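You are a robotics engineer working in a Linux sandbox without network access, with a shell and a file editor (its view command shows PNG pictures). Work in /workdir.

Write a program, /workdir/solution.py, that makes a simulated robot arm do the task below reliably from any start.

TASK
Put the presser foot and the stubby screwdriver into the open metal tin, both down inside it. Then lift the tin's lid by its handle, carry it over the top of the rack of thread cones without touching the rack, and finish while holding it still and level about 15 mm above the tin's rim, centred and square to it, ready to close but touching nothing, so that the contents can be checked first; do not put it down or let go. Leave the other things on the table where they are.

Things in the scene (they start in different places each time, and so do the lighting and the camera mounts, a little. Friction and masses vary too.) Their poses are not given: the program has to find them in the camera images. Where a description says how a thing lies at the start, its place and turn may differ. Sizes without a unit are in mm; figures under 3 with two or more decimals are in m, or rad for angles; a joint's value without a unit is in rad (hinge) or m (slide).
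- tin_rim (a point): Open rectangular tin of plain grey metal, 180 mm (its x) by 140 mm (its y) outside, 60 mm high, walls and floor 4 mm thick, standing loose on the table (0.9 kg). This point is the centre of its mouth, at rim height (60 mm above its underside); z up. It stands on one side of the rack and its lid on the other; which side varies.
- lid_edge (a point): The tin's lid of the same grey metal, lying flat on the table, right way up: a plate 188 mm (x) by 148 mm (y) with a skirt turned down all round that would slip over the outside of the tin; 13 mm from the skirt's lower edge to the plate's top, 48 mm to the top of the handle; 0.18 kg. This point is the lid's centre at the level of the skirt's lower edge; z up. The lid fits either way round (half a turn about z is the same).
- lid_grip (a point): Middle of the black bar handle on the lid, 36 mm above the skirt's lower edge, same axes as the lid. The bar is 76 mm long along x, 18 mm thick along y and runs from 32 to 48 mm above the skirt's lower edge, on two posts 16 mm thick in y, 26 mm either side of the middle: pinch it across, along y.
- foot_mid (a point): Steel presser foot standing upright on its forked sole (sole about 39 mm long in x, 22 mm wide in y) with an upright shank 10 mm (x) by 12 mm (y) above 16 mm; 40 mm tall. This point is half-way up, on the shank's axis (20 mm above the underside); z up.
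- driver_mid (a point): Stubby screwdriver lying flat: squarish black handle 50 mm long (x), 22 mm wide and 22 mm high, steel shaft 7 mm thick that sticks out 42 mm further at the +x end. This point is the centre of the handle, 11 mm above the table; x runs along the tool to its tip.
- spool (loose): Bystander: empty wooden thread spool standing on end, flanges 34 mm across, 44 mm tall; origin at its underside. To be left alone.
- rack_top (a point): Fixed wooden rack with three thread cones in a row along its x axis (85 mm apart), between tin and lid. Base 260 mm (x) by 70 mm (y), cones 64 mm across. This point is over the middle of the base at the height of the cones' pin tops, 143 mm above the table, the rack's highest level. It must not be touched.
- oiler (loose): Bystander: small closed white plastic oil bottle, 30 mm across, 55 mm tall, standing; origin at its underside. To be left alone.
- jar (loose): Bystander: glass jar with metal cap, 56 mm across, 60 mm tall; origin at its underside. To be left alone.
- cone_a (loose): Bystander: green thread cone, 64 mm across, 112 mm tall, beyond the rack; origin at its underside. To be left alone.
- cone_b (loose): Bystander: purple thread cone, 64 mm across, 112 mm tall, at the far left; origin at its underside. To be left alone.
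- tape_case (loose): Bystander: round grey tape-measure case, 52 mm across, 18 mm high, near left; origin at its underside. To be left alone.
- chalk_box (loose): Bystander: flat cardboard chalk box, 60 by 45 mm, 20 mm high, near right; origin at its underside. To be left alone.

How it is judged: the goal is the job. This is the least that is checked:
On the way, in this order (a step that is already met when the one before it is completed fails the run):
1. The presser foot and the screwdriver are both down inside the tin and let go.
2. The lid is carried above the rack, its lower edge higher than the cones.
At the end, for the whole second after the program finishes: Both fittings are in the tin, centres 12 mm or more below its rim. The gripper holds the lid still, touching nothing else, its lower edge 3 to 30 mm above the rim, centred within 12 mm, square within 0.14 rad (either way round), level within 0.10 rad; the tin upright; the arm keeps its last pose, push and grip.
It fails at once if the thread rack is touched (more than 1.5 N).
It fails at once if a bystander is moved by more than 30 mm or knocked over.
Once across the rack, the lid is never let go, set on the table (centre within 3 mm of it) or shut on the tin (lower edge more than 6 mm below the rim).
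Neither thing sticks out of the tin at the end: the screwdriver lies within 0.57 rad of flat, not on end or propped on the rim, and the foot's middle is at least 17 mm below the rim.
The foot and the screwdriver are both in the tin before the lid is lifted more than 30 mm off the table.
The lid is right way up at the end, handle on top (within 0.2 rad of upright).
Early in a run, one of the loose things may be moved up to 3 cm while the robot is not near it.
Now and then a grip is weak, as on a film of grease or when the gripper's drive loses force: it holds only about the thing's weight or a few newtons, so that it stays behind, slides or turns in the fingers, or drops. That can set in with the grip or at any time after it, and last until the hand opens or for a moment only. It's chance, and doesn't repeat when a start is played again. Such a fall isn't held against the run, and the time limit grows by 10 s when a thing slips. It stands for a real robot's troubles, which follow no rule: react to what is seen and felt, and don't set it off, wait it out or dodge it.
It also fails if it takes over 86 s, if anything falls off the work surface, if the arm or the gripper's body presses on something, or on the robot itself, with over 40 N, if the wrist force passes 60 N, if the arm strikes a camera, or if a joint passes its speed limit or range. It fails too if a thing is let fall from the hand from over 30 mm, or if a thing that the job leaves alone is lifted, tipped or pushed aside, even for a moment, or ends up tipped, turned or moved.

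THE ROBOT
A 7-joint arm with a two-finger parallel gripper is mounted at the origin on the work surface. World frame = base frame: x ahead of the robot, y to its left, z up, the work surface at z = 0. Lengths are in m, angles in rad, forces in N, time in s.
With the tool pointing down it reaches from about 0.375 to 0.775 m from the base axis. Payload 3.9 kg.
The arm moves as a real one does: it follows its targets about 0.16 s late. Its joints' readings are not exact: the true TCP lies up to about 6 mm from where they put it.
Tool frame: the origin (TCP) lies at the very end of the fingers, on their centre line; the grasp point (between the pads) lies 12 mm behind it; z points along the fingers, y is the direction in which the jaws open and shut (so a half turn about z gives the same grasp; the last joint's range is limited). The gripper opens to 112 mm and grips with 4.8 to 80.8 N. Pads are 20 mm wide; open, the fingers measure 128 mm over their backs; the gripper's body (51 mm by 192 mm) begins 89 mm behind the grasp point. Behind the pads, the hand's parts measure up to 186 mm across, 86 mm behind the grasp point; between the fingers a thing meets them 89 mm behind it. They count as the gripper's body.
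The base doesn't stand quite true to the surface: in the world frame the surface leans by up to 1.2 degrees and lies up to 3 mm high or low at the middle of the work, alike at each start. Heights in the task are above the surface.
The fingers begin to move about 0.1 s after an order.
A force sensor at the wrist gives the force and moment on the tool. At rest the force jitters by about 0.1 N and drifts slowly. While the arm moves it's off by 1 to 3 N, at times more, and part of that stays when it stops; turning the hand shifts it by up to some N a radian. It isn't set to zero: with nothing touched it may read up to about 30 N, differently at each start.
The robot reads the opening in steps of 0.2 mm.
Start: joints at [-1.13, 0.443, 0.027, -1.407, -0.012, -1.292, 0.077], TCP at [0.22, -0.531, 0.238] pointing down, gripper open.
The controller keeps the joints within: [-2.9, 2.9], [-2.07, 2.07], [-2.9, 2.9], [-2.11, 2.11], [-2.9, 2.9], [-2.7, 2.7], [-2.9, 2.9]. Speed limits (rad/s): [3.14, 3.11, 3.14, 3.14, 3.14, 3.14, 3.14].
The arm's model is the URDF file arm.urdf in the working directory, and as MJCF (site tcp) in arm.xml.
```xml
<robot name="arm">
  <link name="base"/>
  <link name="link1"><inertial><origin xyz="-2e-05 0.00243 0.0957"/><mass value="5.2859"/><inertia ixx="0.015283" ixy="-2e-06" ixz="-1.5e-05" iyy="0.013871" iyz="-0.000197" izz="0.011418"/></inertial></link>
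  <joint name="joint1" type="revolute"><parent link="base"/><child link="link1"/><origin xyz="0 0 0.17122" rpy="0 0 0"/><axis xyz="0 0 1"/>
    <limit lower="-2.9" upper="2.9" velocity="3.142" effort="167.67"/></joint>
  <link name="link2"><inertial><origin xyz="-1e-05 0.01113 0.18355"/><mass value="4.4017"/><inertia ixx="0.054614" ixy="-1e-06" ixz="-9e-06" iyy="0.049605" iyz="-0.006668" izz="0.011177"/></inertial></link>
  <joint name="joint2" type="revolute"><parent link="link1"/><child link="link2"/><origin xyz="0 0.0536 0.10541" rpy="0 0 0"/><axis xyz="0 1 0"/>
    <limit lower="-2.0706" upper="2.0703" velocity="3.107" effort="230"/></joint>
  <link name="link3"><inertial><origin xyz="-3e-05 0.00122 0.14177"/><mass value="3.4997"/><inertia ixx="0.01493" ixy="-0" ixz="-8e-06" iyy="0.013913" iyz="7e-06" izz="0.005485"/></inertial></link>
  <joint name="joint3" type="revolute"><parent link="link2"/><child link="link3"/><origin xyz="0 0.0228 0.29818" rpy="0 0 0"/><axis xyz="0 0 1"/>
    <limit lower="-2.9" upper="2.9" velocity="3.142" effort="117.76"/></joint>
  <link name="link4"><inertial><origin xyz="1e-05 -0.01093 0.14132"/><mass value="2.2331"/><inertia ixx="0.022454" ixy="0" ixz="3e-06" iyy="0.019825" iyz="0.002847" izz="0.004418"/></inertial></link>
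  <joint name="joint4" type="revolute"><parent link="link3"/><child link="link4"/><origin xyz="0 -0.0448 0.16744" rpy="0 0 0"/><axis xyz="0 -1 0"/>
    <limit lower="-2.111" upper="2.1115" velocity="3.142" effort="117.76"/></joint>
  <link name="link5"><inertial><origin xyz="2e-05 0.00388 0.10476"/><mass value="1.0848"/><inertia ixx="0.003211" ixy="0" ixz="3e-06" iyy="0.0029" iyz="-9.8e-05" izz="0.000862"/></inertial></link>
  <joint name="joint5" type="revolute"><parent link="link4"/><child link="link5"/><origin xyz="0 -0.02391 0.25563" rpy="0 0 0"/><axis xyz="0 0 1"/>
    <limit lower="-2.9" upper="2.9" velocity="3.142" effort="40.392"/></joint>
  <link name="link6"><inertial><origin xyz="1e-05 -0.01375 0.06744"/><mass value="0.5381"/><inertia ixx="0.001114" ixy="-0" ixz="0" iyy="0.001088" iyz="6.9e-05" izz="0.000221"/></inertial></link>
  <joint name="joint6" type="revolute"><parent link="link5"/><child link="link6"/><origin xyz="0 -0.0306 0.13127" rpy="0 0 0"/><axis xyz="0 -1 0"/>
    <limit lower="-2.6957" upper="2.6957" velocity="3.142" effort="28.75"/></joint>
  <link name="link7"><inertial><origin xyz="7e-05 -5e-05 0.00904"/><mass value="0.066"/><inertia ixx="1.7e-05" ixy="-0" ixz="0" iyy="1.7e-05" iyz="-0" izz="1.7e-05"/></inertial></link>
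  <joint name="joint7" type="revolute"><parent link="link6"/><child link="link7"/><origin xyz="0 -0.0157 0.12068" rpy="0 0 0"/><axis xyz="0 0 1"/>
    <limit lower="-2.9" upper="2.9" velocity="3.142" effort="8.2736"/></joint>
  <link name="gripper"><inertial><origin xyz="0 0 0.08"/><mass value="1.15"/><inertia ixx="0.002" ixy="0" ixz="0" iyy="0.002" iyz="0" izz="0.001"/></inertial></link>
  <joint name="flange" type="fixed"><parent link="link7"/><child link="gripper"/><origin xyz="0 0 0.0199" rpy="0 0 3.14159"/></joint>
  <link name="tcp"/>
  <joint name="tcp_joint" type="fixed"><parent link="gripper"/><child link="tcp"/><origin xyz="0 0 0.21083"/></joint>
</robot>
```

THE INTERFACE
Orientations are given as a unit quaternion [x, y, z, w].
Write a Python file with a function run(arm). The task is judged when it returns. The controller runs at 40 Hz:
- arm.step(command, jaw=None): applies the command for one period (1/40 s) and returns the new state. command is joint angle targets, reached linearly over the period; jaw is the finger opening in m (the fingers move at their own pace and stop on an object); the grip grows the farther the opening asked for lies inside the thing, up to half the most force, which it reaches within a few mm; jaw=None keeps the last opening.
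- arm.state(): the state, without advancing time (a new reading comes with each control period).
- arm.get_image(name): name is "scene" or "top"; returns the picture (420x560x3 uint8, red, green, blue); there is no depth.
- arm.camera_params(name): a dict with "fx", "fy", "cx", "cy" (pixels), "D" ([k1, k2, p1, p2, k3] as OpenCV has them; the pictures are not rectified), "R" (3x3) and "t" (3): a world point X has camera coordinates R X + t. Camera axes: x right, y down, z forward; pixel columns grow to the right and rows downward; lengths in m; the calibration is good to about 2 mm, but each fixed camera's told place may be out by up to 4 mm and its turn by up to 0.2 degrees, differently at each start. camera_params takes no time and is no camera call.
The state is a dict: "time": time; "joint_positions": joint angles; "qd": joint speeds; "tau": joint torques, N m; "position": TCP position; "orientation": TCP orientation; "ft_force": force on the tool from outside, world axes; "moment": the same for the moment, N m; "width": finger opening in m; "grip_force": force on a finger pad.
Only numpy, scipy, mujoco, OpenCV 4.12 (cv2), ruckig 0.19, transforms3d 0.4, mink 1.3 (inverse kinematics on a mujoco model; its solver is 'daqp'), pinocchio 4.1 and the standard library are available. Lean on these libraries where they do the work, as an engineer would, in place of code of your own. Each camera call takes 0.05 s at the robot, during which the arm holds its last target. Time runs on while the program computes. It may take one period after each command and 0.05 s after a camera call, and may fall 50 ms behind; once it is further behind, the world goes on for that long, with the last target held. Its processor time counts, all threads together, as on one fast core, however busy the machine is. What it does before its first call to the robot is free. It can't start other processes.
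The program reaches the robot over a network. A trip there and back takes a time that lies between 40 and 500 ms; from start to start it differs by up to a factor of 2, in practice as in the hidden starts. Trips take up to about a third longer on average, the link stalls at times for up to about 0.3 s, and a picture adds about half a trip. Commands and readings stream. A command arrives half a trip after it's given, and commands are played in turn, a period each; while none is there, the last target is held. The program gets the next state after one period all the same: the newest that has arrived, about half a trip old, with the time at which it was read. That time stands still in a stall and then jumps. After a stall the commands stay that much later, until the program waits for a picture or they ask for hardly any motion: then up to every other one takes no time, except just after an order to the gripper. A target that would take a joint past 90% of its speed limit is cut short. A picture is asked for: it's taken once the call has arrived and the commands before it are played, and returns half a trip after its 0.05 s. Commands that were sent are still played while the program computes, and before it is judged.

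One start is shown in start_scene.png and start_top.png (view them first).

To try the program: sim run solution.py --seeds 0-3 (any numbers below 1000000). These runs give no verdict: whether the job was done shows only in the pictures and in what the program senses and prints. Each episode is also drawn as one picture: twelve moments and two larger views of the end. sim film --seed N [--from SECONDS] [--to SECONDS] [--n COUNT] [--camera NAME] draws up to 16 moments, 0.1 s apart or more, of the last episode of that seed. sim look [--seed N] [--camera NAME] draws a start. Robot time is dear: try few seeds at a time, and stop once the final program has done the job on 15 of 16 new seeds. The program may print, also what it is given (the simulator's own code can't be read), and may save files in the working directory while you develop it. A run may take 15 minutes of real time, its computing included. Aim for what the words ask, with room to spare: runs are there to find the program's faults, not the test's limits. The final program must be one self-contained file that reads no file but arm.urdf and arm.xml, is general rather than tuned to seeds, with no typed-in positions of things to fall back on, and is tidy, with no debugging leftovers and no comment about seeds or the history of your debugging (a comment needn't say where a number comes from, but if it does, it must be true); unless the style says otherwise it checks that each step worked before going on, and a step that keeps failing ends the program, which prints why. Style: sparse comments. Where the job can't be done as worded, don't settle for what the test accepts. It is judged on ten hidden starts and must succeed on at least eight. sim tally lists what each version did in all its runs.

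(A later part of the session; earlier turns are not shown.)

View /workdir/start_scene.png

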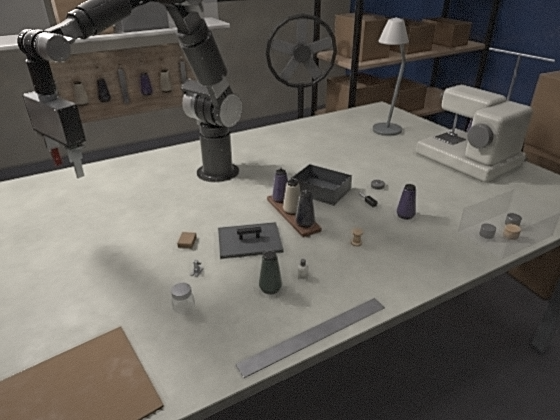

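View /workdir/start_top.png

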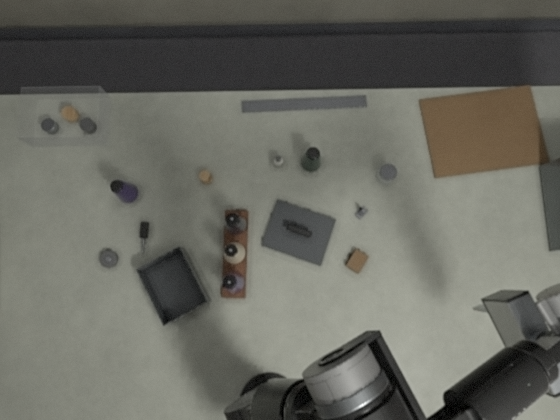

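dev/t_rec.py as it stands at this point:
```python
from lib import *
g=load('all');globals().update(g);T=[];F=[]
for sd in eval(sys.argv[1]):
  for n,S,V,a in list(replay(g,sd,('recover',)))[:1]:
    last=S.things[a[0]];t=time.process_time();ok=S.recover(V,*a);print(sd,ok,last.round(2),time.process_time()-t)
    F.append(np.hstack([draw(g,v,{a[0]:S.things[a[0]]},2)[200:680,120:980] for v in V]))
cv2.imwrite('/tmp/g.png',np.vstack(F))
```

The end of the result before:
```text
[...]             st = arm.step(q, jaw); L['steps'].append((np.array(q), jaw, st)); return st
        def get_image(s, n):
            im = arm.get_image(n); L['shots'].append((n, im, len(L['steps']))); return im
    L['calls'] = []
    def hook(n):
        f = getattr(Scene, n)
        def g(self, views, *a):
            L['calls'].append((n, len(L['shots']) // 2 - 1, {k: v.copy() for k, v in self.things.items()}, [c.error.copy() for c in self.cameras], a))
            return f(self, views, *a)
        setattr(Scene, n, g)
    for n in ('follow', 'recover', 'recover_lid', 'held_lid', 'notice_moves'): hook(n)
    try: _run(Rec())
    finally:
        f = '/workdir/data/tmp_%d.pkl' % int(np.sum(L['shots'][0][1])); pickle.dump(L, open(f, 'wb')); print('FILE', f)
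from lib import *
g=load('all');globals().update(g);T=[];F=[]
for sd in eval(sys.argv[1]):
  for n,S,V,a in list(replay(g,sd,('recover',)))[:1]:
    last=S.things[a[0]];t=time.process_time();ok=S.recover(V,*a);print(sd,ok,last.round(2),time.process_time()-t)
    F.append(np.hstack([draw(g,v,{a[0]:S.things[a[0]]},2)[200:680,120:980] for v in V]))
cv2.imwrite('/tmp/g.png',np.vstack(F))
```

```bash
cd /workdir && sed -n 520,900p solution.py
```

```bash
cd /workdir && sed -n 900,1201p solution.py; cat dev/lib.py
```

```text
                raise Failure(f'cannot find the {name}')

        for group in (CONES, ('driver', 'chalk_box', 'spool', 'tape_case'), ('foot', 'oiler', 'jar')):
            contrasts, room = [Contrast(v, v.cover(things)) for v in views], room_among(things, 0.66)
            options = [search(contrasts, name, room, 3 if name == 'foot' else 2) for name in group]
            chosen = max(product(*options), key=lambda matches: sum(m.score for m in matches) - sum(
                distance(a.pose, b.pose) < HALF_WIDTH[m] + HALF_WIDTH[n] + 0.015
                for (m, a), (n, b) in combinations(zip(group, matches), 2)))
            for name, m in zip(group, chosen):
                if name in FITTINGS + CONES and m.score < 0.35:
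                    raise Failure(f'cannot find the {name}')
                things[name] = m.pose

        # The first pictures, without the fittings, tell later what is new.
        fittings = {name: things[name] for name in FITTINGS}
        self.first = [np.where(v.cover(fittings, 4), np.float32(10), v.rgb.mean(2)) for v in views]
        self.first_areas = {name: top.camera.project(place(area, things[name])) for name, area in METAL_AREAS.items()}

    def align(self, views, boxes, reach):
        """Solves for the cameras' mounting errors and the boxes' poses, from them and recent sightings of the hand."""
        things, top = self.things, self.cameras[0]
        pixels = {name: top.project(p[:3]) for name, p in without(things, *boxes).items()}
        blocked = {name: [v.cover(without(things, name)) for v in views] for name in boxes}

        def apply(x):
            for camera, error in zip(self.cameras, x[:12].reshape(2, 6)):
                camera.correct(error * CAMERA_SPREAD)
            return {name: things[name] + ON_TABLE * pose(dx, dy, 0, turn)
                    for name, (dx, dy, turn) in zip(boxes, x[12:].reshape(-1, 3))}

        def errors(x):
            poses = apply(x)
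            return np.concatenate([x] + [0.6 * edge_errors(e, p) for e, p in self.hand_sightings + hand]
                                  + [edge_errors(e, poses[name]) for e, name in seen])

        for r in (reach, 2):
            hand = [(find_edges(v, 'hand', v.hand, v.arm, r), v.hand) for v in views]
            seen = [(find_edges(v, name, things[name], b, r), name)
                    for name in boxes for v, b in zip(views, blocked[name])]
            start = np.concatenate([c.error / CAMERA_SPREAD for c in self.cameras] + [np.zeros(3 * len(boxes))])
            things.update(apply(least_squares(errors, start, max_nfev=6).x))
        self.hand_sightings = self.hand_sightings[-6:] + hand
        for name, pixel in pixels.items():
            things[name] = np.r_[top.ground(pixel, things[name][2])[:2], things[name][2:]]

    def flat_boxes(self):
        return [name for name in ('tin', 'lid') if name in self.things and self.things[name][2] == 0]

    def notice_moves(self, views):
        """Follows any loose thing on the table that has clearly been moved; returns those seen in their places."""
        things, moves, unmoved = self.things, {}, set()
        for name in self.flat_boxes():
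            blocked = [v.cover(without(things, name)) for v in views]
            before = agreement(views, name, things[name], blocked)
            if before < 0.75:
                p = fit_box(views, name, things[name], blocked, 2 * ON_TABLE, 13)
                if agreement(views, name, p, blocked) > max(before + 0.15, 0.55):
                    moves[name] = p
            if name not in moves and before > 0.5:
                unmoved.add(name)
        low = LOW_BYSTANDERS + tuple(name for name in FITTINGS if name in things and underside(name, things[name]) == 0)
        for group in (CONES, low):
            contrasts = [Contrast(v, v.cover(without(things | moves, *group))) for v in views]
            for name in group:
                here = match(contrasts, name, [things[name]], 0.003)
                if here.in_view > 0.6 and here.score > 0.5:
                    unmoved.add(name)
                elif here.in_view > 0.6:
                    near = match(contrasts, name, [things[name]], 0.036, room_among(without(things, name)))
                    if near.score > max(here.score + 0.2, 0.4):
                        moves[name] = near.pose
        for name, p in moves.items():
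            print(f'the {name} has moved by {1000 * distance(p, things[name]):.0f} mm')
        things.update(moves)
        return unmoved

    def refresh(self, views):
        self.notice_moves(views)
        self.align(views, self.flat_boxes() + ['rack'], 3)

    def contrasts_on(self, views, name, base=None):
        """Contrasts and room for a fitting on the table, or on the tin's floor or the lid's plate."""
        others = without(self.things, name, base)
        if base is None:
            return [Contrast(v, v.cover(others), first) for v, first in zip(views, self.first)], room_among(others)
        top, p = views[0], self.things[base]
        now = top.camera.project(place(METAL_AREAS[base], p))
        moved = np.linalg.lstsq(np.c_[self.first_areas[base], np.ones(8)], now, rcond=None)[0].T
        earlier = cv2.warpAffine(self.first[0], moved, top.robot.shape[::-1])
        outside = np.ones_like(top.robot)
        fill(outside, now, 0)
        if base == 'lid':
            fill(outside, top.camera.project(place(SOLIDS['lid'][1], p)))

        def room(points, _):
            return (abs((points - p[:3]) @ rotation(p))[..., :2] < [0.083, 0.063]).all(-1)

        return [Contrast(top, outside | top.cover(others), earlier, on_metal=True)], room

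    def in_tin(self, name):
        return (abs(compose(invert(self.things['tin']), self.things[name])[:2]) < [0.086, 0.066]).all()

    def follow(self, views, name):
        """Looks for a fitting near where it should be, and tells whether it is there."""
        p, inside = self.things[name], self.in_tin(name)
        contrasts, room = self.contrasts_on(views, name, 'tin' if inside else None)
        m = sharpen(contrasts, name, match(contrasts, name, [p], 0.015 if inside else 0.04, room).pose, room)
        if m.score < (0.3 if inside else 0.42):
            return False
        if not inside:
            self.things[name] = m.pose
        return True

    def recover(self, views, name):
        """Looks for a fitting that may have fallen, lying any way up around where it was last known."""
        last, found = self.things[name], []
        turns = np.radians(np.arange(0, 360, 45))
        for base, height in ((None, 0), ('tin', TIN_FLOOR), ('lid', LID_PLATE)):
            starts = [p for p in ([self.things[base] * pose(1, 1)] if base else TILES) if distance(p, last) < 0.33]
            if starts:
                contrasts, room = self.contrasts_on(views, name, base)
                rests = [rest + pose(z=height) for rest in RESTS[name]]
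                for m in search(contrasts, name, room, 2, [p + rest for p in starts for rest in rests], turns):
                    for rest in rests:
                        start = match(contrasts, name, turned(m.pose * pose(1, 1) + rest, turns), 0.025, room).pose
                        fit = sharpen(contrasts, name, start, room)
                        found.append(fit._replace(score=fit.score * (1.2 if base else 1)))
        best = max(found, key=lambda m: m.score)
        if best.score < 0.45:
            return False
        self.things[name] = best.pose
        return True

    def recover_lid(self, views, last):
        """Looks for the fallen lid, right way up: on the table, on the tin's rim or leaning on the tin."""
        top, tin = views[0], self.things['tin']
        around = [v.cover(without(self.things, 'tin')) for v in views]
        beside = [v.cover(self.things) for v in views]
        fits = []
        for spot in find_rectangles(top, top.dark, SOLIDS['lid'][0], 2, last) + [last]:
            towards = tin[:3] - at_height(spot, 0)[:3]
            leant = Rotation.from_rotvec(0.45 * np.cross(towards, [0, 0, 1]) / (np.linalg.norm(towards) + 1e-9))
            for z, turn, spread, blocked, (near, far) in (
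                    (0, np.eye(3), ON_TABLE, beside, (0.06, np.inf)),
                    (0.056, np.eye(3), pose(0.02, 0.02, 0.002, 0.15, 0.02, 0.02), around, (-np.inf, 0.005)),
                    (0.036, leant.as_matrix(), pose(0.02, 0.02, 0.008, 0.15, 0.1, 0.1), beside, (-0.005, 0.09))):
                centre = top.camera.ground(top.camera.project(at_height(spot, LID_PLATE)[:3]), z + LID_PLATE)
                p = fit_box(views, 'lid', pose_of([*centre[:2], z], turn @ rotation(spot)), blocked, spread, 9)
                if near < max(abs(compose(invert(tin), p)[:2]) - [0.09, 0.07]) < far:
                    fits.append((agreement(views, 'lid', p, blocked) + 0.5 * min(handle_evidence(top, p), 0.5), p))
        score, p = max(fits, key=lambda fit: fit[0], default=(0, None))
        if score > 0.7:
            self.things['lid'] = p
        return score > 0.7

    def held_lid(self, views, in_hand):
        """The lid's pose in the hand. Between flat pads it can only slide and pitch."""
        hand = views[0].hand
        blocked = [v.cover(without(self.things, 'tin'), 2) | v.cover({'tin': self.things['tin']}, 0) for v in views]
        spread = pose(0.002, 0.002, 0.003, 0.015, 0.04, 0.01)
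        p = fit_box(views, 'lid', compose(hand, in_hand), blocked, spread, 2)
        on_edge, in_view = np.sum([support(v, 'lid', p, b) for v, b in zip(views, blocked)], 0)
        if on_edge < 0.75 * in_view:
            bar = compose(compose(hand, in_hand), LID_BAR)
            slips = [compose(compose(bar, pose(z=z, pitch=pitch)), invert(LID_BAR))
                     for z in np.arange(-0.028, 0.001, 0.004) for pitch in np.arange(-0.6, 0.61, 0.06)]
            q = fit_box(views, 'lid', max(slips, key=lambda q: agreement(views, 'lid', q, blocked)), blocked, spread, 2)
            if agreement(views, 'lid', q, blocked) > max(agreement(views, 'lid', p, blocked) + 0.2, 0.6):
                p = q
        return compose(invert(hand), p)


# ---- Where to put the hand ----

Grasp = namedtuple('Grasp', 'pose opening penalty')
AMPLE, LEAST = 0.018, 0.003
MAX_TWIST = 2.2


def twist(p):
    """The hand's yaw relative to the arm, which the last joint provides."""
    return wrap(p[3] - np.arctan2(p[1], p[0]))


def unwound(p):
    return np.r_[p[:3], np.arctan2(p[1], p[0]) + twist(p), p[4:]]


def half_turned(p):
    return compose(p, pose(yaw=np.pi))


def reachable(p):
    wrist = place(np.array([0, 0, 0.3514]), p)
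    return 0.436 < np.sqrt(wrist[0] ** 2 + wrist[1] ** 2 - 0.0386 ** 2 + (wrist[2] - 0.2686) ** 2) < 0.83


def best_grasp(options, solids, what, load=()):
    """The option that best trades its penalty against the gap between the hand and the solids."""
    spec = mujoco.MjSpec()
    hand = spec.worldbody.add_body(mocap=True)
    openings = sorted({g.opening for g in options})
    parts = {opening: hand_boxes(opening) + list(load) for opening in openings}
    solids = [s for s in solids if distance(s.mean(0), options[0].pose) < 0.32]
    for i, corners in enumerate(solids):
        spec.add_mesh(name=str(i), uservert=corners.ravel())
        spec.worldbody.add_geom(type=mujoco.mjtGeom.mjGEOM_MESH, meshname=str(i))
    for corners in sum(parts.values(), []):
        hand.add_geom(type=mujoco.mjtGeom.mjGEOM_BOX, pos=corners.mean(0), size=np.ptp(corners, axis=0) / 2)
    model = spec.compile()
    data = mujoco.MjData(model)

    best, best_gap = None, -np.inf
    for g in sorted(options, key=lambda g: g.penalty):
        if best and AMPLE - g.penalty <= best_gap - best.penalty:
            break
        if reachable(g.pose):
            data.mocap_pos[0] = g.pose[:3]
            mujoco.mju_mat2Quat(data.mocap_quat[0], rotation(g.pose).ravel())
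            mujoco.mj_kinematics(model, data)
            count = len(parts[g.opening])
            first = len(solids) + count * openings.index(g.opening)
            gap = min([AMPLE] + [mujoco.mj_geomDistance(model, data, i, j, AMPLE, None)
                                 for i in range(len(solids)) for j in range(first, first + count)])
            if gap > LEAST and (best is None or gap - g.penalty > best_gap - best.penalty):
                best, best_gap = g, gap
    if best is None:
        raise Failure(f'no room or reach to {what}')
    return best


def solids_of(things, above):
    placed = [place(corners, p) for name, p in things.items() for corners in SOLIDS[name]]
    return [corners for corners in placed if corners[:, 2].max() > above + 0.003]


def leaning(p, ground, opening, pitches, rolls):
    """The hand's pose at these leans, raised if need be to keep the fingertips off the ground, each with a penalty."""
    for pitch, roll in product(np.radians(pitches), np.radians(rolls)):
        dip = (opening / 2 + 0.008) * abs(np.sin(roll)) + 0.01 * abs(np.sin(pitch))
        yield (at_height(p, max(p[2], ground + dip + 0.0022)) + pose(pitch=pitch, roll=roll),
               0.015 * abs(roll) + 0.09 * roll ** 2 + 0.01 * abs(pitch))


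def plan_grasp(things, name, retry=False):
    p = things[name]
    ground = underside(name, p)
    options = []
    if name == 'lid':
        for z, pitch, roll in product((0.021, 0.027, 0.033), (0, -0.1, 0.1), (0, -0.05, 0.05)):
            penalty = 0.4 * (z - 0.021) + 0.02 * abs(pitch) + 0.2 * abs(roll)
            options.append(Grasp(compose(p, pose(z=z, pitch=pitch, roll=roll)), 0.046, penalty))
    elif name == 'driver':
        for x, turn in product((0.005, -0.006, 0.014), np.radians([0, -15, 15])):
            opening = 0.046 if turn else 0.039
            centre = compose(p, pose(x, 0, 0.005, turn))
            options += [Grasp(q, opening, lean + 0.3 * abs(x - 0.005) + 0.015 * abs(turn))
                        for q, lean in leaning(centre, ground, opening, (0, -10, 10), range(-21, 22, 3))]
    elif rotation(p)[2, 2] > 0.9 and not retry:
        for turn in np.radians(np.arange(0, 180, 15)):
            centre = compose(p, pose(z=0.018, yaw=turn))
            options += [Grasp(q, 0.05, lean + 0.005 * abs(np.sin(2 * turn)) + 0.003 * abs(np.cos(turn)))
                        for q, lean in leaning(centre, ground, 0.05, (0, -10, 10), (0, -10, 10))]
    else:
        # A low, wide grip across its length takes the foot whichever way up it lies.
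        axis = max(rotation(p)[:, 2], rotation(p)[:, 0] / 2, key=lambda v: np.hypot(*v[:2]))
        x, y, _ = place(np.array([0, 0, 0.013]), p)
        for turn in np.radians(np.arange(-90, 90, 15)):
            centre = pose(x, y, ground + 0.003, np.arctan2(axis[1], axis[0]) + turn)
            options += [Grasp(q, 0.062, lean + 0.008 * abs(turn))
                        for q, lean in leaning(centre, ground, 0.062, (0, -10, 10), (0, -8, 8))]
    return best_grasp(options, solids_of(without(things, name), ground), f'grip the {name}')


def plan_release(things, name, grip, width):
    """Where to let go of a fitting just above the tin's floor; grip is the hand's pose above what it lay on."""
    if name == 'driver':
        load, spots = box(134, 22, 0, 15), [(0, y) for y in (0.027, -0.027, 0.012, -0.012)]
        turns = (0, -15, 15, 180, 165, 195)
    else:
        load, spots = box(46, 46, 0, 15), product((0, -0.045, 0.045), (-0.03, 0.03))
        turns = range(0, 360, 15)
    options = []
    for (x, y), turn, extra, roll in product(spots, np.radians(turns), (0, 0.008), (0, -0.14, 0.14)):
        z = TIN_FLOOR + grip[2] + 0.002 + extra + 0.02 * abs(roll)
        p = unwound(compose(things['tin'], pose(x, y, z, turn, grip[4], roll)))
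        penalty = (extra + 0.8 * max(0.027 - abs(y), 0) + 0.002 * abs(np.sin(2 * turn)) + 0.03 * abs(roll)
                   + 0.0005 * abs(twist(p) - twist(grip)))
        if abs(twist(p)) < MAX_TWIST:
            options.append(Grasp(p, width + 0.014, penalty))
    return best_grasp(options, solids_of(without(things, name), TIN_FLOOR), f'put down the {name}', [load])


def route(a, b, shares):
    """Poses from a to b that swing round the arm's base."""
    polar = np.array([[np.hypot(*p[:2]), np.arctan2(p[1], p[0])] for p in (a, b)])
    shares = np.asarray(shares)[:, None]
    radius, azimuth = (polar[0] + shares * (polar[1] - polar[0])).T
    poses = a + shares * (b - a)
    if distance(a, b) > 0.03:
        poses[:, 0], poses[:, 1] = radius * np.cos(azimuth), radius * np.sin(azimuth)
    return poses


def travel_height(things, a, b, hang):
    """A height at which the fingers, and what hangs below them, pass over everything on the way."""
    way = route(a, b, np.linspace(0, 1, 30))[:, None, :2]
    tops = [corners[:, 2].max() for corners in solids_of(things, 0)
            if np.linalg.norm(way - corners[:, :2], axis=-1).min() < 0.12]
    return max(tops + [TIN_RIM]) + hang + 0.03


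# ---- Moving ----

PERIOD = 0.025
# Speed and acceleration limits.
BRISK, CARRY, NEAR, CREEP = (0.6, 1.3), (0.4, 0.7), (0.22, 0.6), (0.02, 0.2)
BUMP = 6.0
FIRM_GRIP = 15.0


class Robot:
    def __init__(self, arm):
        self.arm = arm
        self.model = mujoco.MjModel.from_xml_path('arm.xml')
        self.model.jnt_range *= 0.99
        self.data = mujoco.MjData(self.model)
        self.ik = mink.Configuration(self.model, np.array([0, 0.44, 0, -1.4, 0, -1.3, 0]))
        self.tool = mink.FrameTask('tcp', 'site', 1.0, 1.0, lm_damping=1e-3)
        self.elbow = mink.PostureTask(self.model, [0, 0, 0.02, 0, 0, 0, 0], gain=0.05)
        self.elbow.set_target(np.zeros(7))
        self.limits = [mink.ConfigurationLimit(self.model)]
        self.viewpoints = []
        for azimuth, radius in product(np.linspace(-1.15, 1.15, 17), (0.48, 0.62)):
            p = pose(radius * np.cos(azimuth), radius * np.sin(azimuth), RACK_TOP + 0.03, azimuth)
            self.viewpoints.append((p, self.geometry(self.solve(p, 30))[0]))

        self.state = arm.state()
        self.ik.update(self.state['joint_positions'])
        self.target = self.hand()
        self.jaw = self.state['width']
        self.held = None
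        self.cameras = [Camera(arm.camera_params(name)) for name in ('top', 'scene')]

    def solve(self, p, rounds=2):
        R = mink.SO3.from_matrix(TABLE_R @ rotation(p) @ FLIP)
        self.tool.set_target(mink.SE3.from_rotation_and_translation(R, TABLE_R @ p[:3] + TABLE_T))
        for _ in range(rounds):
            step = mink.solve_ik(self.ik, [self.tool, self.elbow], 1.0, 'daqp', 1e-6, limits=self.limits)
            self.ik.integrate_inplace(step, 1.0)
        return self.ik.q

    def geometry(self, q):
        """The arm's capsules and the hand's pose at these joint angles."""
        self.data.qpos = q
        mujoco.mj_kinematics(self.model, self.data)
        capsules = []
        for link, a, b, radius in ARM_CAPSULES:
            body = self.data.body(link)
            capsules.append((*((np.array([a, b]) @ body.xmat.reshape(3, 3).T + body.xpos - TABLE_T) @ TABLE_R), radius))
        tcp = self.data.site('tcp')
        return capsules, pose_of((tcp.xpos - TABLE_T) @ TABLE_R, TABLE_R.T @ tcp.xmat.reshape(3, 3) @ FLIP)

    def hand(self):
        return self.geometry(self.state['joint_positions'])[1]

    def step(self, p=None):
        if p is not None:
            self.target = p
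        self.state = self.arm.step(self.solve(self.target), self.jaw)

    def lost(self):
        return self.held is not None and self.state['width'] < 0.4 * self.held

    def weak(self):
        return self.held is not None and self.state['grip_force'] < FIRM_GRIP

    def settle(self, stop=lambda: False):
        for _ in range(60):
            self.step()
            if stop():
```

```text
            if stop():
                return False
            if np.linalg.norm(self.hand()[:3] - self.target[:3]) < 0.0012 and abs(self.state['qd']).max() < 0.02:
                break
        return True

    def nearest(self, *poses):
        """Of equally good poses, the one within the last joint's range that takes the least turning."""
        return unwound(min(poses, key=lambda p: abs(twist(p) - twist(self.target)) + 10 * (abs(twist(p)) > MAX_TWIST)))

    def move(self, goal, pace, limit=25.0, stop=None):
        """Moves until the goal, a force over the limit, a lost grip or stop(), and tells whether it got there."""
        stop = stop or self.lost
        speed, acceleration = pace[0], pace[1] / (3 if self.weak() else 1)
        start, rest = self.target, self.state['ft_force']
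        way = route(start, goal, np.linspace(0, 1, 20))
        length = max(np.linalg.norm(np.diff(way[:, :3], axis=0), axis=1).sum(), 1e-4,
                     0.3 * abs(twist(goal) - twist(start)), 0.4 * abs(goal[4:] - start[4:]).max())
        request, profile = ruckig.InputParameter(1), ruckig.Trajectory(1)
        request.current_position, request.target_position = [0.0], [length]
        request.max_velocity, request.max_acceleration, request.max_jerk = [speed], [acceleration], [6 * acceleration]
        ruckig.Ruckig(1).calculate(request, profile)
        times = np.minimum(np.arange(PERIOD, profile.duration + PERIOD, PERIOD), profile.duration)

        def bumped():
            return np.linalg.norm(self.state['ft_force'] - rest) > limit

        for p in route(start, goal, [profile.at_time(t)[0][0] / length for t in times]):
            self.step(p)
            if bumped():
                break
            if stop():
                self.settle()
                return False
        if bumped() or (pace is CREEP and not self.settle(bumped)):
            print(f'felt a contact at {self.hand()[:3].round(3)}')
            self.step(np.r_[self.hand()[:3] + [0, 0, 0.01], self.target[3:]])
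            self.settle()
            return False
        return not stop()

    def lower(self, goal, careful):
        """Goes straight down, the last stretch slowly enough to stop on a contact."""
        if self.target[2] > goal[2] + careful and not self.move(at_height(goal, goal[2] + careful), NEAR):
            return False
        self.settle()
        return self.move(goal, CREEP, BUMP)

    def rise(self, z, stop=None):
        return self.target[2] >= z or self.move(at_height(self.target, z), NEAR, stop=stop)

    def work_jaw(self, opening):
        """Orders an opening and waits until the fingers stop."""
        self.jaw, self.held = opening, None
        widths, start = {}, self.state['time']
        while self.state['time'] < start + 2.5:
            self.step()
            widths[self.state['time']] = self.state['width']
            if self.state['time'] > start + 0.5 and np.ptp(list(widths.values())[-6:]) < 0.0005:
                break
        return self.state['width']

    def views(self):
        self.settle()
        images = [self.arm.get_image(name) for name in ('top', 'scene')]
        self.step()
        geometry = self.geometry(self.state['joint_positions'])
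        return [View(c, image, *geometry, self.state['width']) for c, image in zip(self.cameras, images)]


# ---- The job ----

TRIES = 4
GRIP_WIDTHS = {'driver': (0.018, 0.033), 'foot': (0.005, 0.05), 'lid': (0.013, 0.022)}
LID_GAP = 0.015
LID_CARRY = RACK_TOP + 0.045


def flat(p):
    return p * pose(1, 1, 0, 1)


class Job:
    def __init__(self, arm):
        self.robot = Robot(arm)
        self.scene = Scene(self.robot.cameras)
        self.things = self.scene.things
        self.views = None
        self.lid_crossed = self.lid_fell = False
        self.viewpoints = [(p, [arm_masks(c, capsules, p, 0.05)[1] for c in self.robot.cameras])
                           for p, capsules in self.robot.viewpoints]

    def say(self, text):
        print(f"{self.robot.state['time']:5.1f} s  {text}")

    def travel(self, goal, hang=0.0):
        """Rises and crosses over to above the goal."""
        robot, self.views = self.robot, None
        height = travel_height(self.things, robot.target, goal, hang)
        return robot.rise(height) and robot.move(at_height(goal, max(height, goal[2])), CARRY if hang else BRISK)

    def look(self, places, radius=0.06, elsewhere=False):
        """Gets views from a viewpoint that leaves the places in sight; the last place is where the hand goes next."""
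        robot = self.robot
        points = np.vstack([drum(2000, 1000, 0, 0) * radius + [*p[:2], 0.02] for p in places])
        pixels = [camera.project(points) for camera in robot.cameras]
        if self.views and not elsewhere and not lookup(self.views[0].robot, pixels[0]).any():
            return

        def cost(viewpoint):
            p, masks = viewpoint
            top, scene = (lookup(mask, uv).mean() for mask, uv in zip(masks, pixels))
            way = distance(robot.target, p)
            return 30 * top + 3 * scene + way + 1.3 * distance(p, places[-1]) + (elsewhere and way < 0.15)

        p = min(self.viewpoints, key=cost)[0]
        if not self.travel(robot.nearest(p, half_turned(p))):
            raise Failure('bumped into something on the way to a viewpoint')
        self.views = robot.views()
        if 'lid' in self.things:
            self.scene.refresh(self.views)

    def find(self, name, also=(), fallen=False):
        """Locates a fitting, from a second viewpoint if need be."""
        for again in (False, True):
            self.look([self.things[name], *also], 0.14 if fallen or again else 0.06, again)
            if (not fallen and self.scene.follow(self.views, name)) or self.scene.recover(self.views, name):
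                return
        raise Failure(f'cannot find the {name}')

    def hover(self, name, retry):
        """Plans a grasp and goes above it."""
        robot, grasp = self.robot, plan_grasp(self.things, name, retry)
        grasp = grasp._replace(pose=robot.nearest(grasp.pose, half_turned(grasp.pose)))
        robot.jaw = grasp.opening
        if not self.travel(grasp.pose):
            raise Failure(f'bumped into something on the way to the {name}')
        return grasp

    def pick(self, name, lift, retry=False):
        """Grips a thing and lifts it. Returns the hand's pose at the grip, or None if the thing is not held."""
        robot = self.robot
        grasp = self.hover(name, retry)
        if underside(name, self.things[name]) == 0:
            before = dict(self.things)
            if name not in self.scene.notice_moves(robot.views()):
                self.look([self.things[name]])
                if name in FITTINGS:
                    self.find(name)
            if any(p is not before[other] for other, p in self.things.items()):
                grasp = self.hover(name, retry)
        goal, (least, most) = grasp.pose, GRIP_WIDTHS[name]
        top = place(np.vstack(SOLIDS[name]), self.things[name])[:, 2].max()
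        if not robot.lower(goal, top + 0.006 + 0.03 * abs(goal[5]) - goal[2]):
            return None
        for _ in range(2):
            width = robot.work_jaw(least - 0.001)
            self.say(f"closed on the {name}: {1000 * width:.1f} mm, {robot.state['grip_force']:.0f} N")
            if not least < width < most:
                break
            robot.held, robot.jaw = width, 0.0
            if not robot.weak() and robot.rise(goal[2] + lift, robot.weak):
                return goal
            self.say(f'the {name} slipped out' if robot.lost() else f'the grip on the {name} is weak: it goes back down')
            if robot.lost() or not robot.lower(goal, 0.025):
                break
            robot.work_jaw(grasp.opening)
        robot.work_jaw(grasp.opening)
        return None

    def stow(self, name, retry):
        """Moves a fitting into the tin, and tells whether that went as planned."""
        robot, things = self.robot, self.things
        hang = 0.05 if name == 'driver' or retry else 0.025
        grip = self.pick(name, TIN_RIM + 0.03 + hang, retry)
        if grip is None:
            return False
        p = things.pop(name)
        ground = underside(name, p)
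        release = plan_release(things, name, grip - pose(z=ground), robot.held)
        done = self.travel(release.pose, hang)
        if done:
            self.scene.notice_moves(robot.views())
            release = plan_release(things, name, grip - pose(z=ground), robot.held)
            done = robot.move(at_height(release.pose, robot.target[2]), CARRY) and robot.lower(release.pose, hang)
        if robot.lost():
            self.say(f'the {name} slipped out')
        elif robot.target[2] > release.pose[2] + hang + 0.015:
            raise Failure(f'bumped into something while carrying the {name}')
        elif not done:
            # It hangs lower than it was gripped: with a light grip the floor pushes it back.
            robot.work_jaw(robot.held - 0.0006)
            robot.move(release.pose, CREEP, 2 * BUMP)
        in_hand = compose(invert(flat(grip)), flat(p))
        in_hand[3] -= wrap(in_hand[3], np.pi / 2)
        x, y, _, yaw, _, _ = compose(flat(robot.target), in_hand)
        things[name] = pose(x, y, p[2] - ground + TIN_FLOOR, yaw, *p[4:])
        robot.work_jaw(release.opening)
        return done

    def fill_tin(self):
        for name, following in zip(FITTINGS, FITTINGS[1:] + ('lid',)):
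            self.find(name)
            for attempt in range(TRIES):
                if self.stow(name, attempt > 0):
                    corners = [compose(self.things['tin'], pose(x, y)) for x in (-0.04, 0.04) for y in (-0.02, 0.02)]
                    self.find(name, corners + [self.things[following]])
                else:
                    self.find(name, fallen=True)
                if self.scene.in_tin(name):
                    self.say(f'the {name} is in the tin')
                    break
            else:
                raise Failure(f'could not put the {name} into the tin in {TRIES} tries')

    def hand_for(self, lid, in_hand):
        return self.robot.nearest(*(compose(p, invert(in_hand)) for p in (lid, half_turned(lid))))

    def carry_lid(self):
        """Takes the lid over the rack and holds it above the tin; false if it has to be gripped anew."""
        robot, things = self.robot, self.things
        grip = self.pick('lid', LID_CARRY - things['lid'][2])
        if grip is None:
            return False
        home = things.pop('lid')
        # Closing centres and squares the lid between the pads.
        gripped = min((compose(invert(grip), p) for p in (home, half_turned(home))), key=lambda p: abs(p[3]))
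        gripped *= pose(1, 0, 1, 0, 1)
        views = robot.views()
        in_hand = self.scene.held_lid(views, gripped)
        if robot.lost():
            return False
        if self.lid_fell:
            things['lid'] = compose(robot.hand(), in_hand)
            self.scene.notice_moves(views)
            del things['lid']

        tin, rack = things['tin'], things['rack']
        (x0, y0), (x1, y1) = (compose(invert(rack), p)[:2] for p in (home, tin))
        if not self.lid_crossed or y0 * y1 < 0:
            slip = compose(in_hand, LID_BAR) - compose(gripped, LID_BAR)
            if np.linalg.norm(slip[:3]) > 0.008 or abs(slip[4]) > 0.1:
                self.say('the lid has shifted in the fingers: it goes back down')
                robot.lower(self.hand_for(home + pose(z=0.001), in_hand), 0.03)
                return False
            x = x0 + (x1 - x0) * abs(y0) / (abs(y0) + abs(y1))
            crossing = compose(rack, pose(np.clip(x, -0.05, 0.05), 0, LID_CARRY))
            crossing[3] = home[3] + wrap(tin[3] - home[3], np.pi) / 2
            if not robot.move(self.hand_for(crossing, in_hand), CARRY):
                return False
            self.lid_crossed = True
            self.say('the lid is over the rack')
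        return robot.move(self.hand_for(at_height(tin, LID_CARRY), in_hand), CARRY) and self.present_lid(in_hand)

    def present_lid(self, in_hand):
        """Brings the lid down over the tin, correcting by sight; false if it is lost."""
        robot, tin = self.robot, self.things['tin']
        for gap in (0.06,) + (LID_GAP,) * 2 * TRIES:
            in_hand = self.scene.held_lid(robot.views(), in_hand)
            if robot.lost():
                return False
            error = compose(invert(tin), compose(robot.hand(), in_hand)) - pose(z=TIN_RIM + LID_GAP)
            error[3] = wrap(error[3], np.pi)
            if abs(error[:3]).max() < 0.003 and abs(error[3:]).max() < 0.03:
                self.say(f'holding the lid {1000 * (LID_GAP + error[2]):.0f} mm above the rim, '
                         f'{1000 * np.hypot(*error[:2]):.0f} mm off centre')
                return True
            goal = self.hand_for(at_height(tin, TIN_RIM + gap), in_hand)
            if gap > LID_GAP:
                robot.move(goal, NEAR)
            elif robot.move(at_height(goal, max(goal[2], robot.target[2])), NEAR):
                robot.lower(goal, 0.02)
        raise Failure('could not hold the lid steady above the tin')

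    def run(self):
        robot = self.robot
        self.scene.survey(robot.views())
        self.say('found everything')
        self.fill_tin()
        self.look([self.things['lid']])
        for _ in range(TRIES):
            if self.carry_lid():
                return
            if robot.held and not robot.lost() and robot.target[2] > 0.07:
                raise Failure('bumped into something while carrying the lid')
            self.say('the lid is not in hand')
            self.lid_fell = True
            last = self.things.setdefault('lid', flat(robot.target))
            robot.work_jaw(0.046)
            robot.rise(RACK_TOP)
            del self.things['lid']
            self.look([last], 0.15)
            if not self.scene.recover_lid(self.views, last):
                raise Failure('cannot find the lid the right way up')
        raise Failure(f'could not bring the lid over the tin in {TRIES} tries')


def run(arm):
    try:
        Job(arm).run()
    except Failure as failure:
        print(f'stopped: {failure}')
import pickle,sys,time
import numpy as np, cv2, mujoco
def load(*parts):
    g={};exec(compile(''.join(open(f'/workdir/dev/{p}.py').read() for p in parts),'all','exec'),g);return g
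M=mujoco.MjModel.from_xml_path('/workdir/arm.xml');D=mujoco.MjData(M)
Q0=np.array([-1.13011193,0.44352219,0.02748379,-1.40802411,-0.01210423,-1.29160104,0.07700506])
def armgeo(g,q):
    D.qpos[:]=q;mujoco.mj_kinematics(M,D);R,T=g['TABLE_R'],g['TABLE_T']
    caps=[(*[(D.body(n).xpos+D.body(n).xmat.reshape(3,3)@e-T)@R for e in(a,b)],r) for n,a,b,r in g['ARM_CAPSULES']]
    return caps,g['pose_of']((D.site('tcp').xpos-T)@R,R.T@D.site('tcp').xmat.reshape(3,3)@g['FLIP'])
def draw(g,v,things,k=3,extra=[]):
    a=cv2.resize(np.clip(v.rgb[...,::-1]*175,0,255).astype('u1'),None,fx=k,fy=k,interpolation=cv2.INTER_CUBIC)
    col={'foot':(0,0,255),'driver':(0,255,255),'oiler':(255,255,0)}
    for n,c in [(n,g['place'](pt,p)) for n,p in things.items() for pt in g['SOLIDS'][n]]+[('x',e) for e in extra]:
        h=cv2.convexHull((((v.camera.project(c)+.5)*k-.5)*16).astype('i4'));cv2.polylines(a,[h],True,col.get(n[:6].strip('_'),col.get(n[:4],(0,200,0))),1,cv2.LINE_AA,4)
    return a
def replay(g,seed,kinds):
    L=pickle.load(open(f'/workdir/data/run{seed:03d}.pkl','rb'))
    for n,i,th,err,a in L.get('calls',[]):
        if n not in kinds:continue
        C=[g['Camera'](L[k]) for k in('top','scene')]
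        for c,e in zip(C,err):c.correct(e)
        st=L['steps'][L['shots'][2*i][2]][2]
        V=[g['View'](c,L['shots'][2*i+k][1],*armgeo(g,st['joint_positions']),st['width']) for k,c in enumerate(C)]
        S=g['Scene'](C);S.things.update(th)
        _,_,t0,e0,_=L['calls'][0];C0=[g['Camera'](L[k]) for k in('top','scene')]
        for c,e in zip(C0,e0):c.correct(e)
        V0=[g['View'](c,L['shots'][k][1],*armgeo(g,Q0),.112) for k,c in enumerate(C0)]
        S.first=[np.where(v.cover({k:t0[k] for k in g['FITTINGS']},4),np.float32(10),v.rgb.mean(2)) for v in V0]
        S.first_areas={k:C0[0].project(g['place'](A,t0[k])) for k,A in g['METAL_AREAS'].items()}
        yield n,S,V,a
```

```bash
cd /workdir/dev && python t_rec.py "[12,8,33,20,14]"; cat t_survey.py; grep -n DEBUG *.py | grep -v all.py
```

View /tmp/g.png

```text
  recover [(0.55, [0.67, -0.122, 0.0, 4.852, 0.0, 0.0]), (0.48, [0.679, -0.129, 0.011, 4.852, 0.0, 1.69]), (0.47, [0.559, 0.186, 0.0, 4.276, 0.0, 0.0]), (0.46, [0.561, 0.173, 0.011, 4.922, 0.0, 1.69]), (0.42, [0.579, 0.185, 0.018, 0.925, -1.88, 0.0]), (0.42, [0.674, -0.122, 0.019, 2.426, 1.92, 0.0]), (0.41, [0.575, 0.186, 0.019, 3.787, 1.92, 0.0])]
12 True [0.64 0.12 0.   0.21 0.   0.  ] 3.411110885
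  recover [(0.61, [0.582, -0.112, 0.011, 8.36, 0.0, 1.69]), (0.54, [0.589, -0.105, 0.0, 4.067, 0.0, 0.0]), (0.54, [0.584, -0.112, 0.011, 5.253, 0.0, -1.43]), (0.45, [0.595, -0.123, 0.018, 10.786, -1.88, 0.0]), (0.45, [0.579, -0.09, 0.019, 4.852, 1.92, 0.0]), (0.42, [0.494, 0.246, 0.019, 0.716, 1.92, 0.0]), (0.41, [0.519, 0.267, 0.011, 2.426, 0.0, -1.43])]
8 True [ 0.5   0.02  0.   -0.92  0.    0.  ] 4.228001567
  recover [(0.54, [0.482, -0.305, 0.011, 6.44, 0.0, -1.43]), (0.53, [0.474, -0.29, 0.0, 10.577, 0.0, 0.0]), (0.53, [0.485, -0.302, 0.011, 3.351, 0.0, 1.69]), (0.48, [0.48, -0.302, 0.019, 1.431, 1.92, 0.0]), (0.47, [0.48, -0.301, 0.018, 4.957, -1.88, 0.0]), (0.36, [0.264, -0.247, 0.011, 3.072, 0.0, 1.69]), (0.36, [0.264, -0.242, 0.019, 7.575, 1.92, 0.0])]
33 True [ 0.37 -0.24  0.   -3.12  0.    0.  ] 3.2556359929999985
  recover [(0.81, [0.531, 0.342, 0.0, 3.351, 0.0, 0.0]), (0.57, [0.316, 0.132, 0.004, 1.571, 0.0, 0.0]), (0.43, [0.476, 0.2, 0.0, 4.782, 0.0, 0.0])]
20 True [ 0.41  0.29  0.   -2.43  0.    0.  ] 0.737703217
  recover [(0.8, [0.608, -0.177, 0.0, 6.074, 0.0, 0.0]), (0.54, [0.613, -0.178, 0.018, 5.917, -1.88, 0.0]), (0.54, [0.61, -0.177, 0.019, 2.496, 1.92, 0.0]), (0.44, [0.613, -0.184, 0.011, 3.927, 0.0, 1.69]), (0.41, [0.59, -0.172, 0.011, 4.643, 0.0, -1.43]), (0.22, [0.384, -0.131, 0.024, 3.211, 0.0, 1.69]), (0.21, [0.384, -0.131, 0.032, 1.641, 1.92, 0.0])]
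14 True [ 0.61 -0.18  0.   -0.21  0.    0.  ] 2.5566956209999994
from lib import *
g=load('a_geom','b_cam','c_small','d_scene');DEBUG=g['DEBUG']=[];globals().update(g)
A=int(sys.argv[1])
out={0:[],1:[]};res={}
for s in range(A,A+32):
    d=pickle.load(open(f'/workdir/data/cap{s:03d}.pkl','rb'));C=[Camera(d['cam'][n]) for n in('top','scene')]
    t0=time.process_time();DEBUG.clear()
    V=[View(c,d['img'][n][0],*armgeo(g,Q0),.112) for c,n in zip(C,('top','scene'))]
    S=Scene(C)
    try:S.survey(V)
    except Failure as e:print(e)
    t=time.process_time()-t0;print(s,round(t,1),*DEBUG)
    for k in(0,1):
        a=draw(g,V[k],S.things,2)[(220,250)[k]:(700,680)[k],(140,200)[k]:(960,1020)[k]].copy();cv2.putText(a,str(s),(5,30),0,1,(0,0,255));out[k].append(a)
    res[s]=(S.things,[c.error for c in C])
pickle.dump(res,open(f'/tmp/res{A}.pkl','wb'))
for k in(0,1):
  for b in range(4):cv2.imwrite(f'/tmp/s{A}_{k}{b}.png',np.vstack([np.hstack(out[k][b*8+i*2:b*8+i*2+2]) for i in range(4)]))

T=[]
for s in range(A,A+32):
    d=pickle.load(open(f'/workdir/data/cap{s:03d}.pkl','rb'));th,err=res[s];row=[]
    for nm in('foot','oiler','jar','driver'):
      for n,e in zip(('top','scene'),err):
        c=Camera(d['cam'][n]);c.correct(e);u=np.round(c.project(th[nm][:3]+[0,0,.02])).astype(int)
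        a=cv2.resize(np.clip(d['img'][n][0][u[1]-17:u[1]+18,u[0]-18:u[0]+19,::-1]*1.4,0,255).astype('u1'),None,fx=3,fy=3,interpolation=cv2.INTER_CUBIC)
        P={'foot':[[0,0,.04],[.024,0,0]],'oiler':[[0,0,.055]],'jar':[[0,0,.06]],'driver':[[0,0,.022],[.05,0,.011]]}[nm]
        for p,col in zip(c.project(place(np.array(P),th[nm])),((0,0,255),(0,255,0))):cv2.circle(a,tuple(((p-u+[18.5,17.5])*3).astype(int)),2,col,-1)
        row.append(a)
    cv2.putText(row[0],str(s),(0,15),0,.5,(0,0,255));T.append(np.hstack(row))
cv2.imwrite(f'/tmp/c{A}.png',np.hstack([np.vstack(T[:16]),np.vstack(T[16:])]))
d_scene.py:177:        print(f'  follow {name} inside={inside} {m.score:.2f} {m.in_view:.2f} {(m.pose-p).round(3)}')  # DEBUG
d_scene.py:198:        print('  recover', [(round(float(m.score), 2), m.pose.round(3).tolist()) for m in sorted(found, key=lambda m: -m.score)[:7]])  # DEBUG
d_scene.py:222:        print('  recover lid', [(round(float(a), 2), p.round(3).tolist()) for a, p in fits])  # DEBUG
d_scene.py:235:        print('  held', [support(v, 'lid', p, b).round().tolist() for v, b in zip(views, blocked)], (compose(invert(hand), p) - in_hand).round(3))  # DEBUG
d_scene.py:241:            print('  slipped?', agreement(views, 'lid', q, blocked), agreement(views, 'lid', p, blocked), (compose(invert(hand), q) - in_hand).round(3))  # DEBUG
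e_plan.py:59:    print(f'  plan {what} gap {best_gap:.3f} pen {best.penalty:.4f}', best.pose.round(3))  # DEBUG
t_survey.py:2:g=load('a_geom','b_cam','c_small','d_scene');DEBUG=g['DEBUG']=[];globals().update(g)
t_survey.py:7:    t0=time.process_time();DEBUG.clear()
t_survey.py:12:    t=time.process_time()-t0;print(s,round(t,1),*DEBUG)
t_tin.py:2:g=load('a_geom','b_cam','c_small','d_scene');DEBUG=g['DEBUG']=[];globals().update(g)
```

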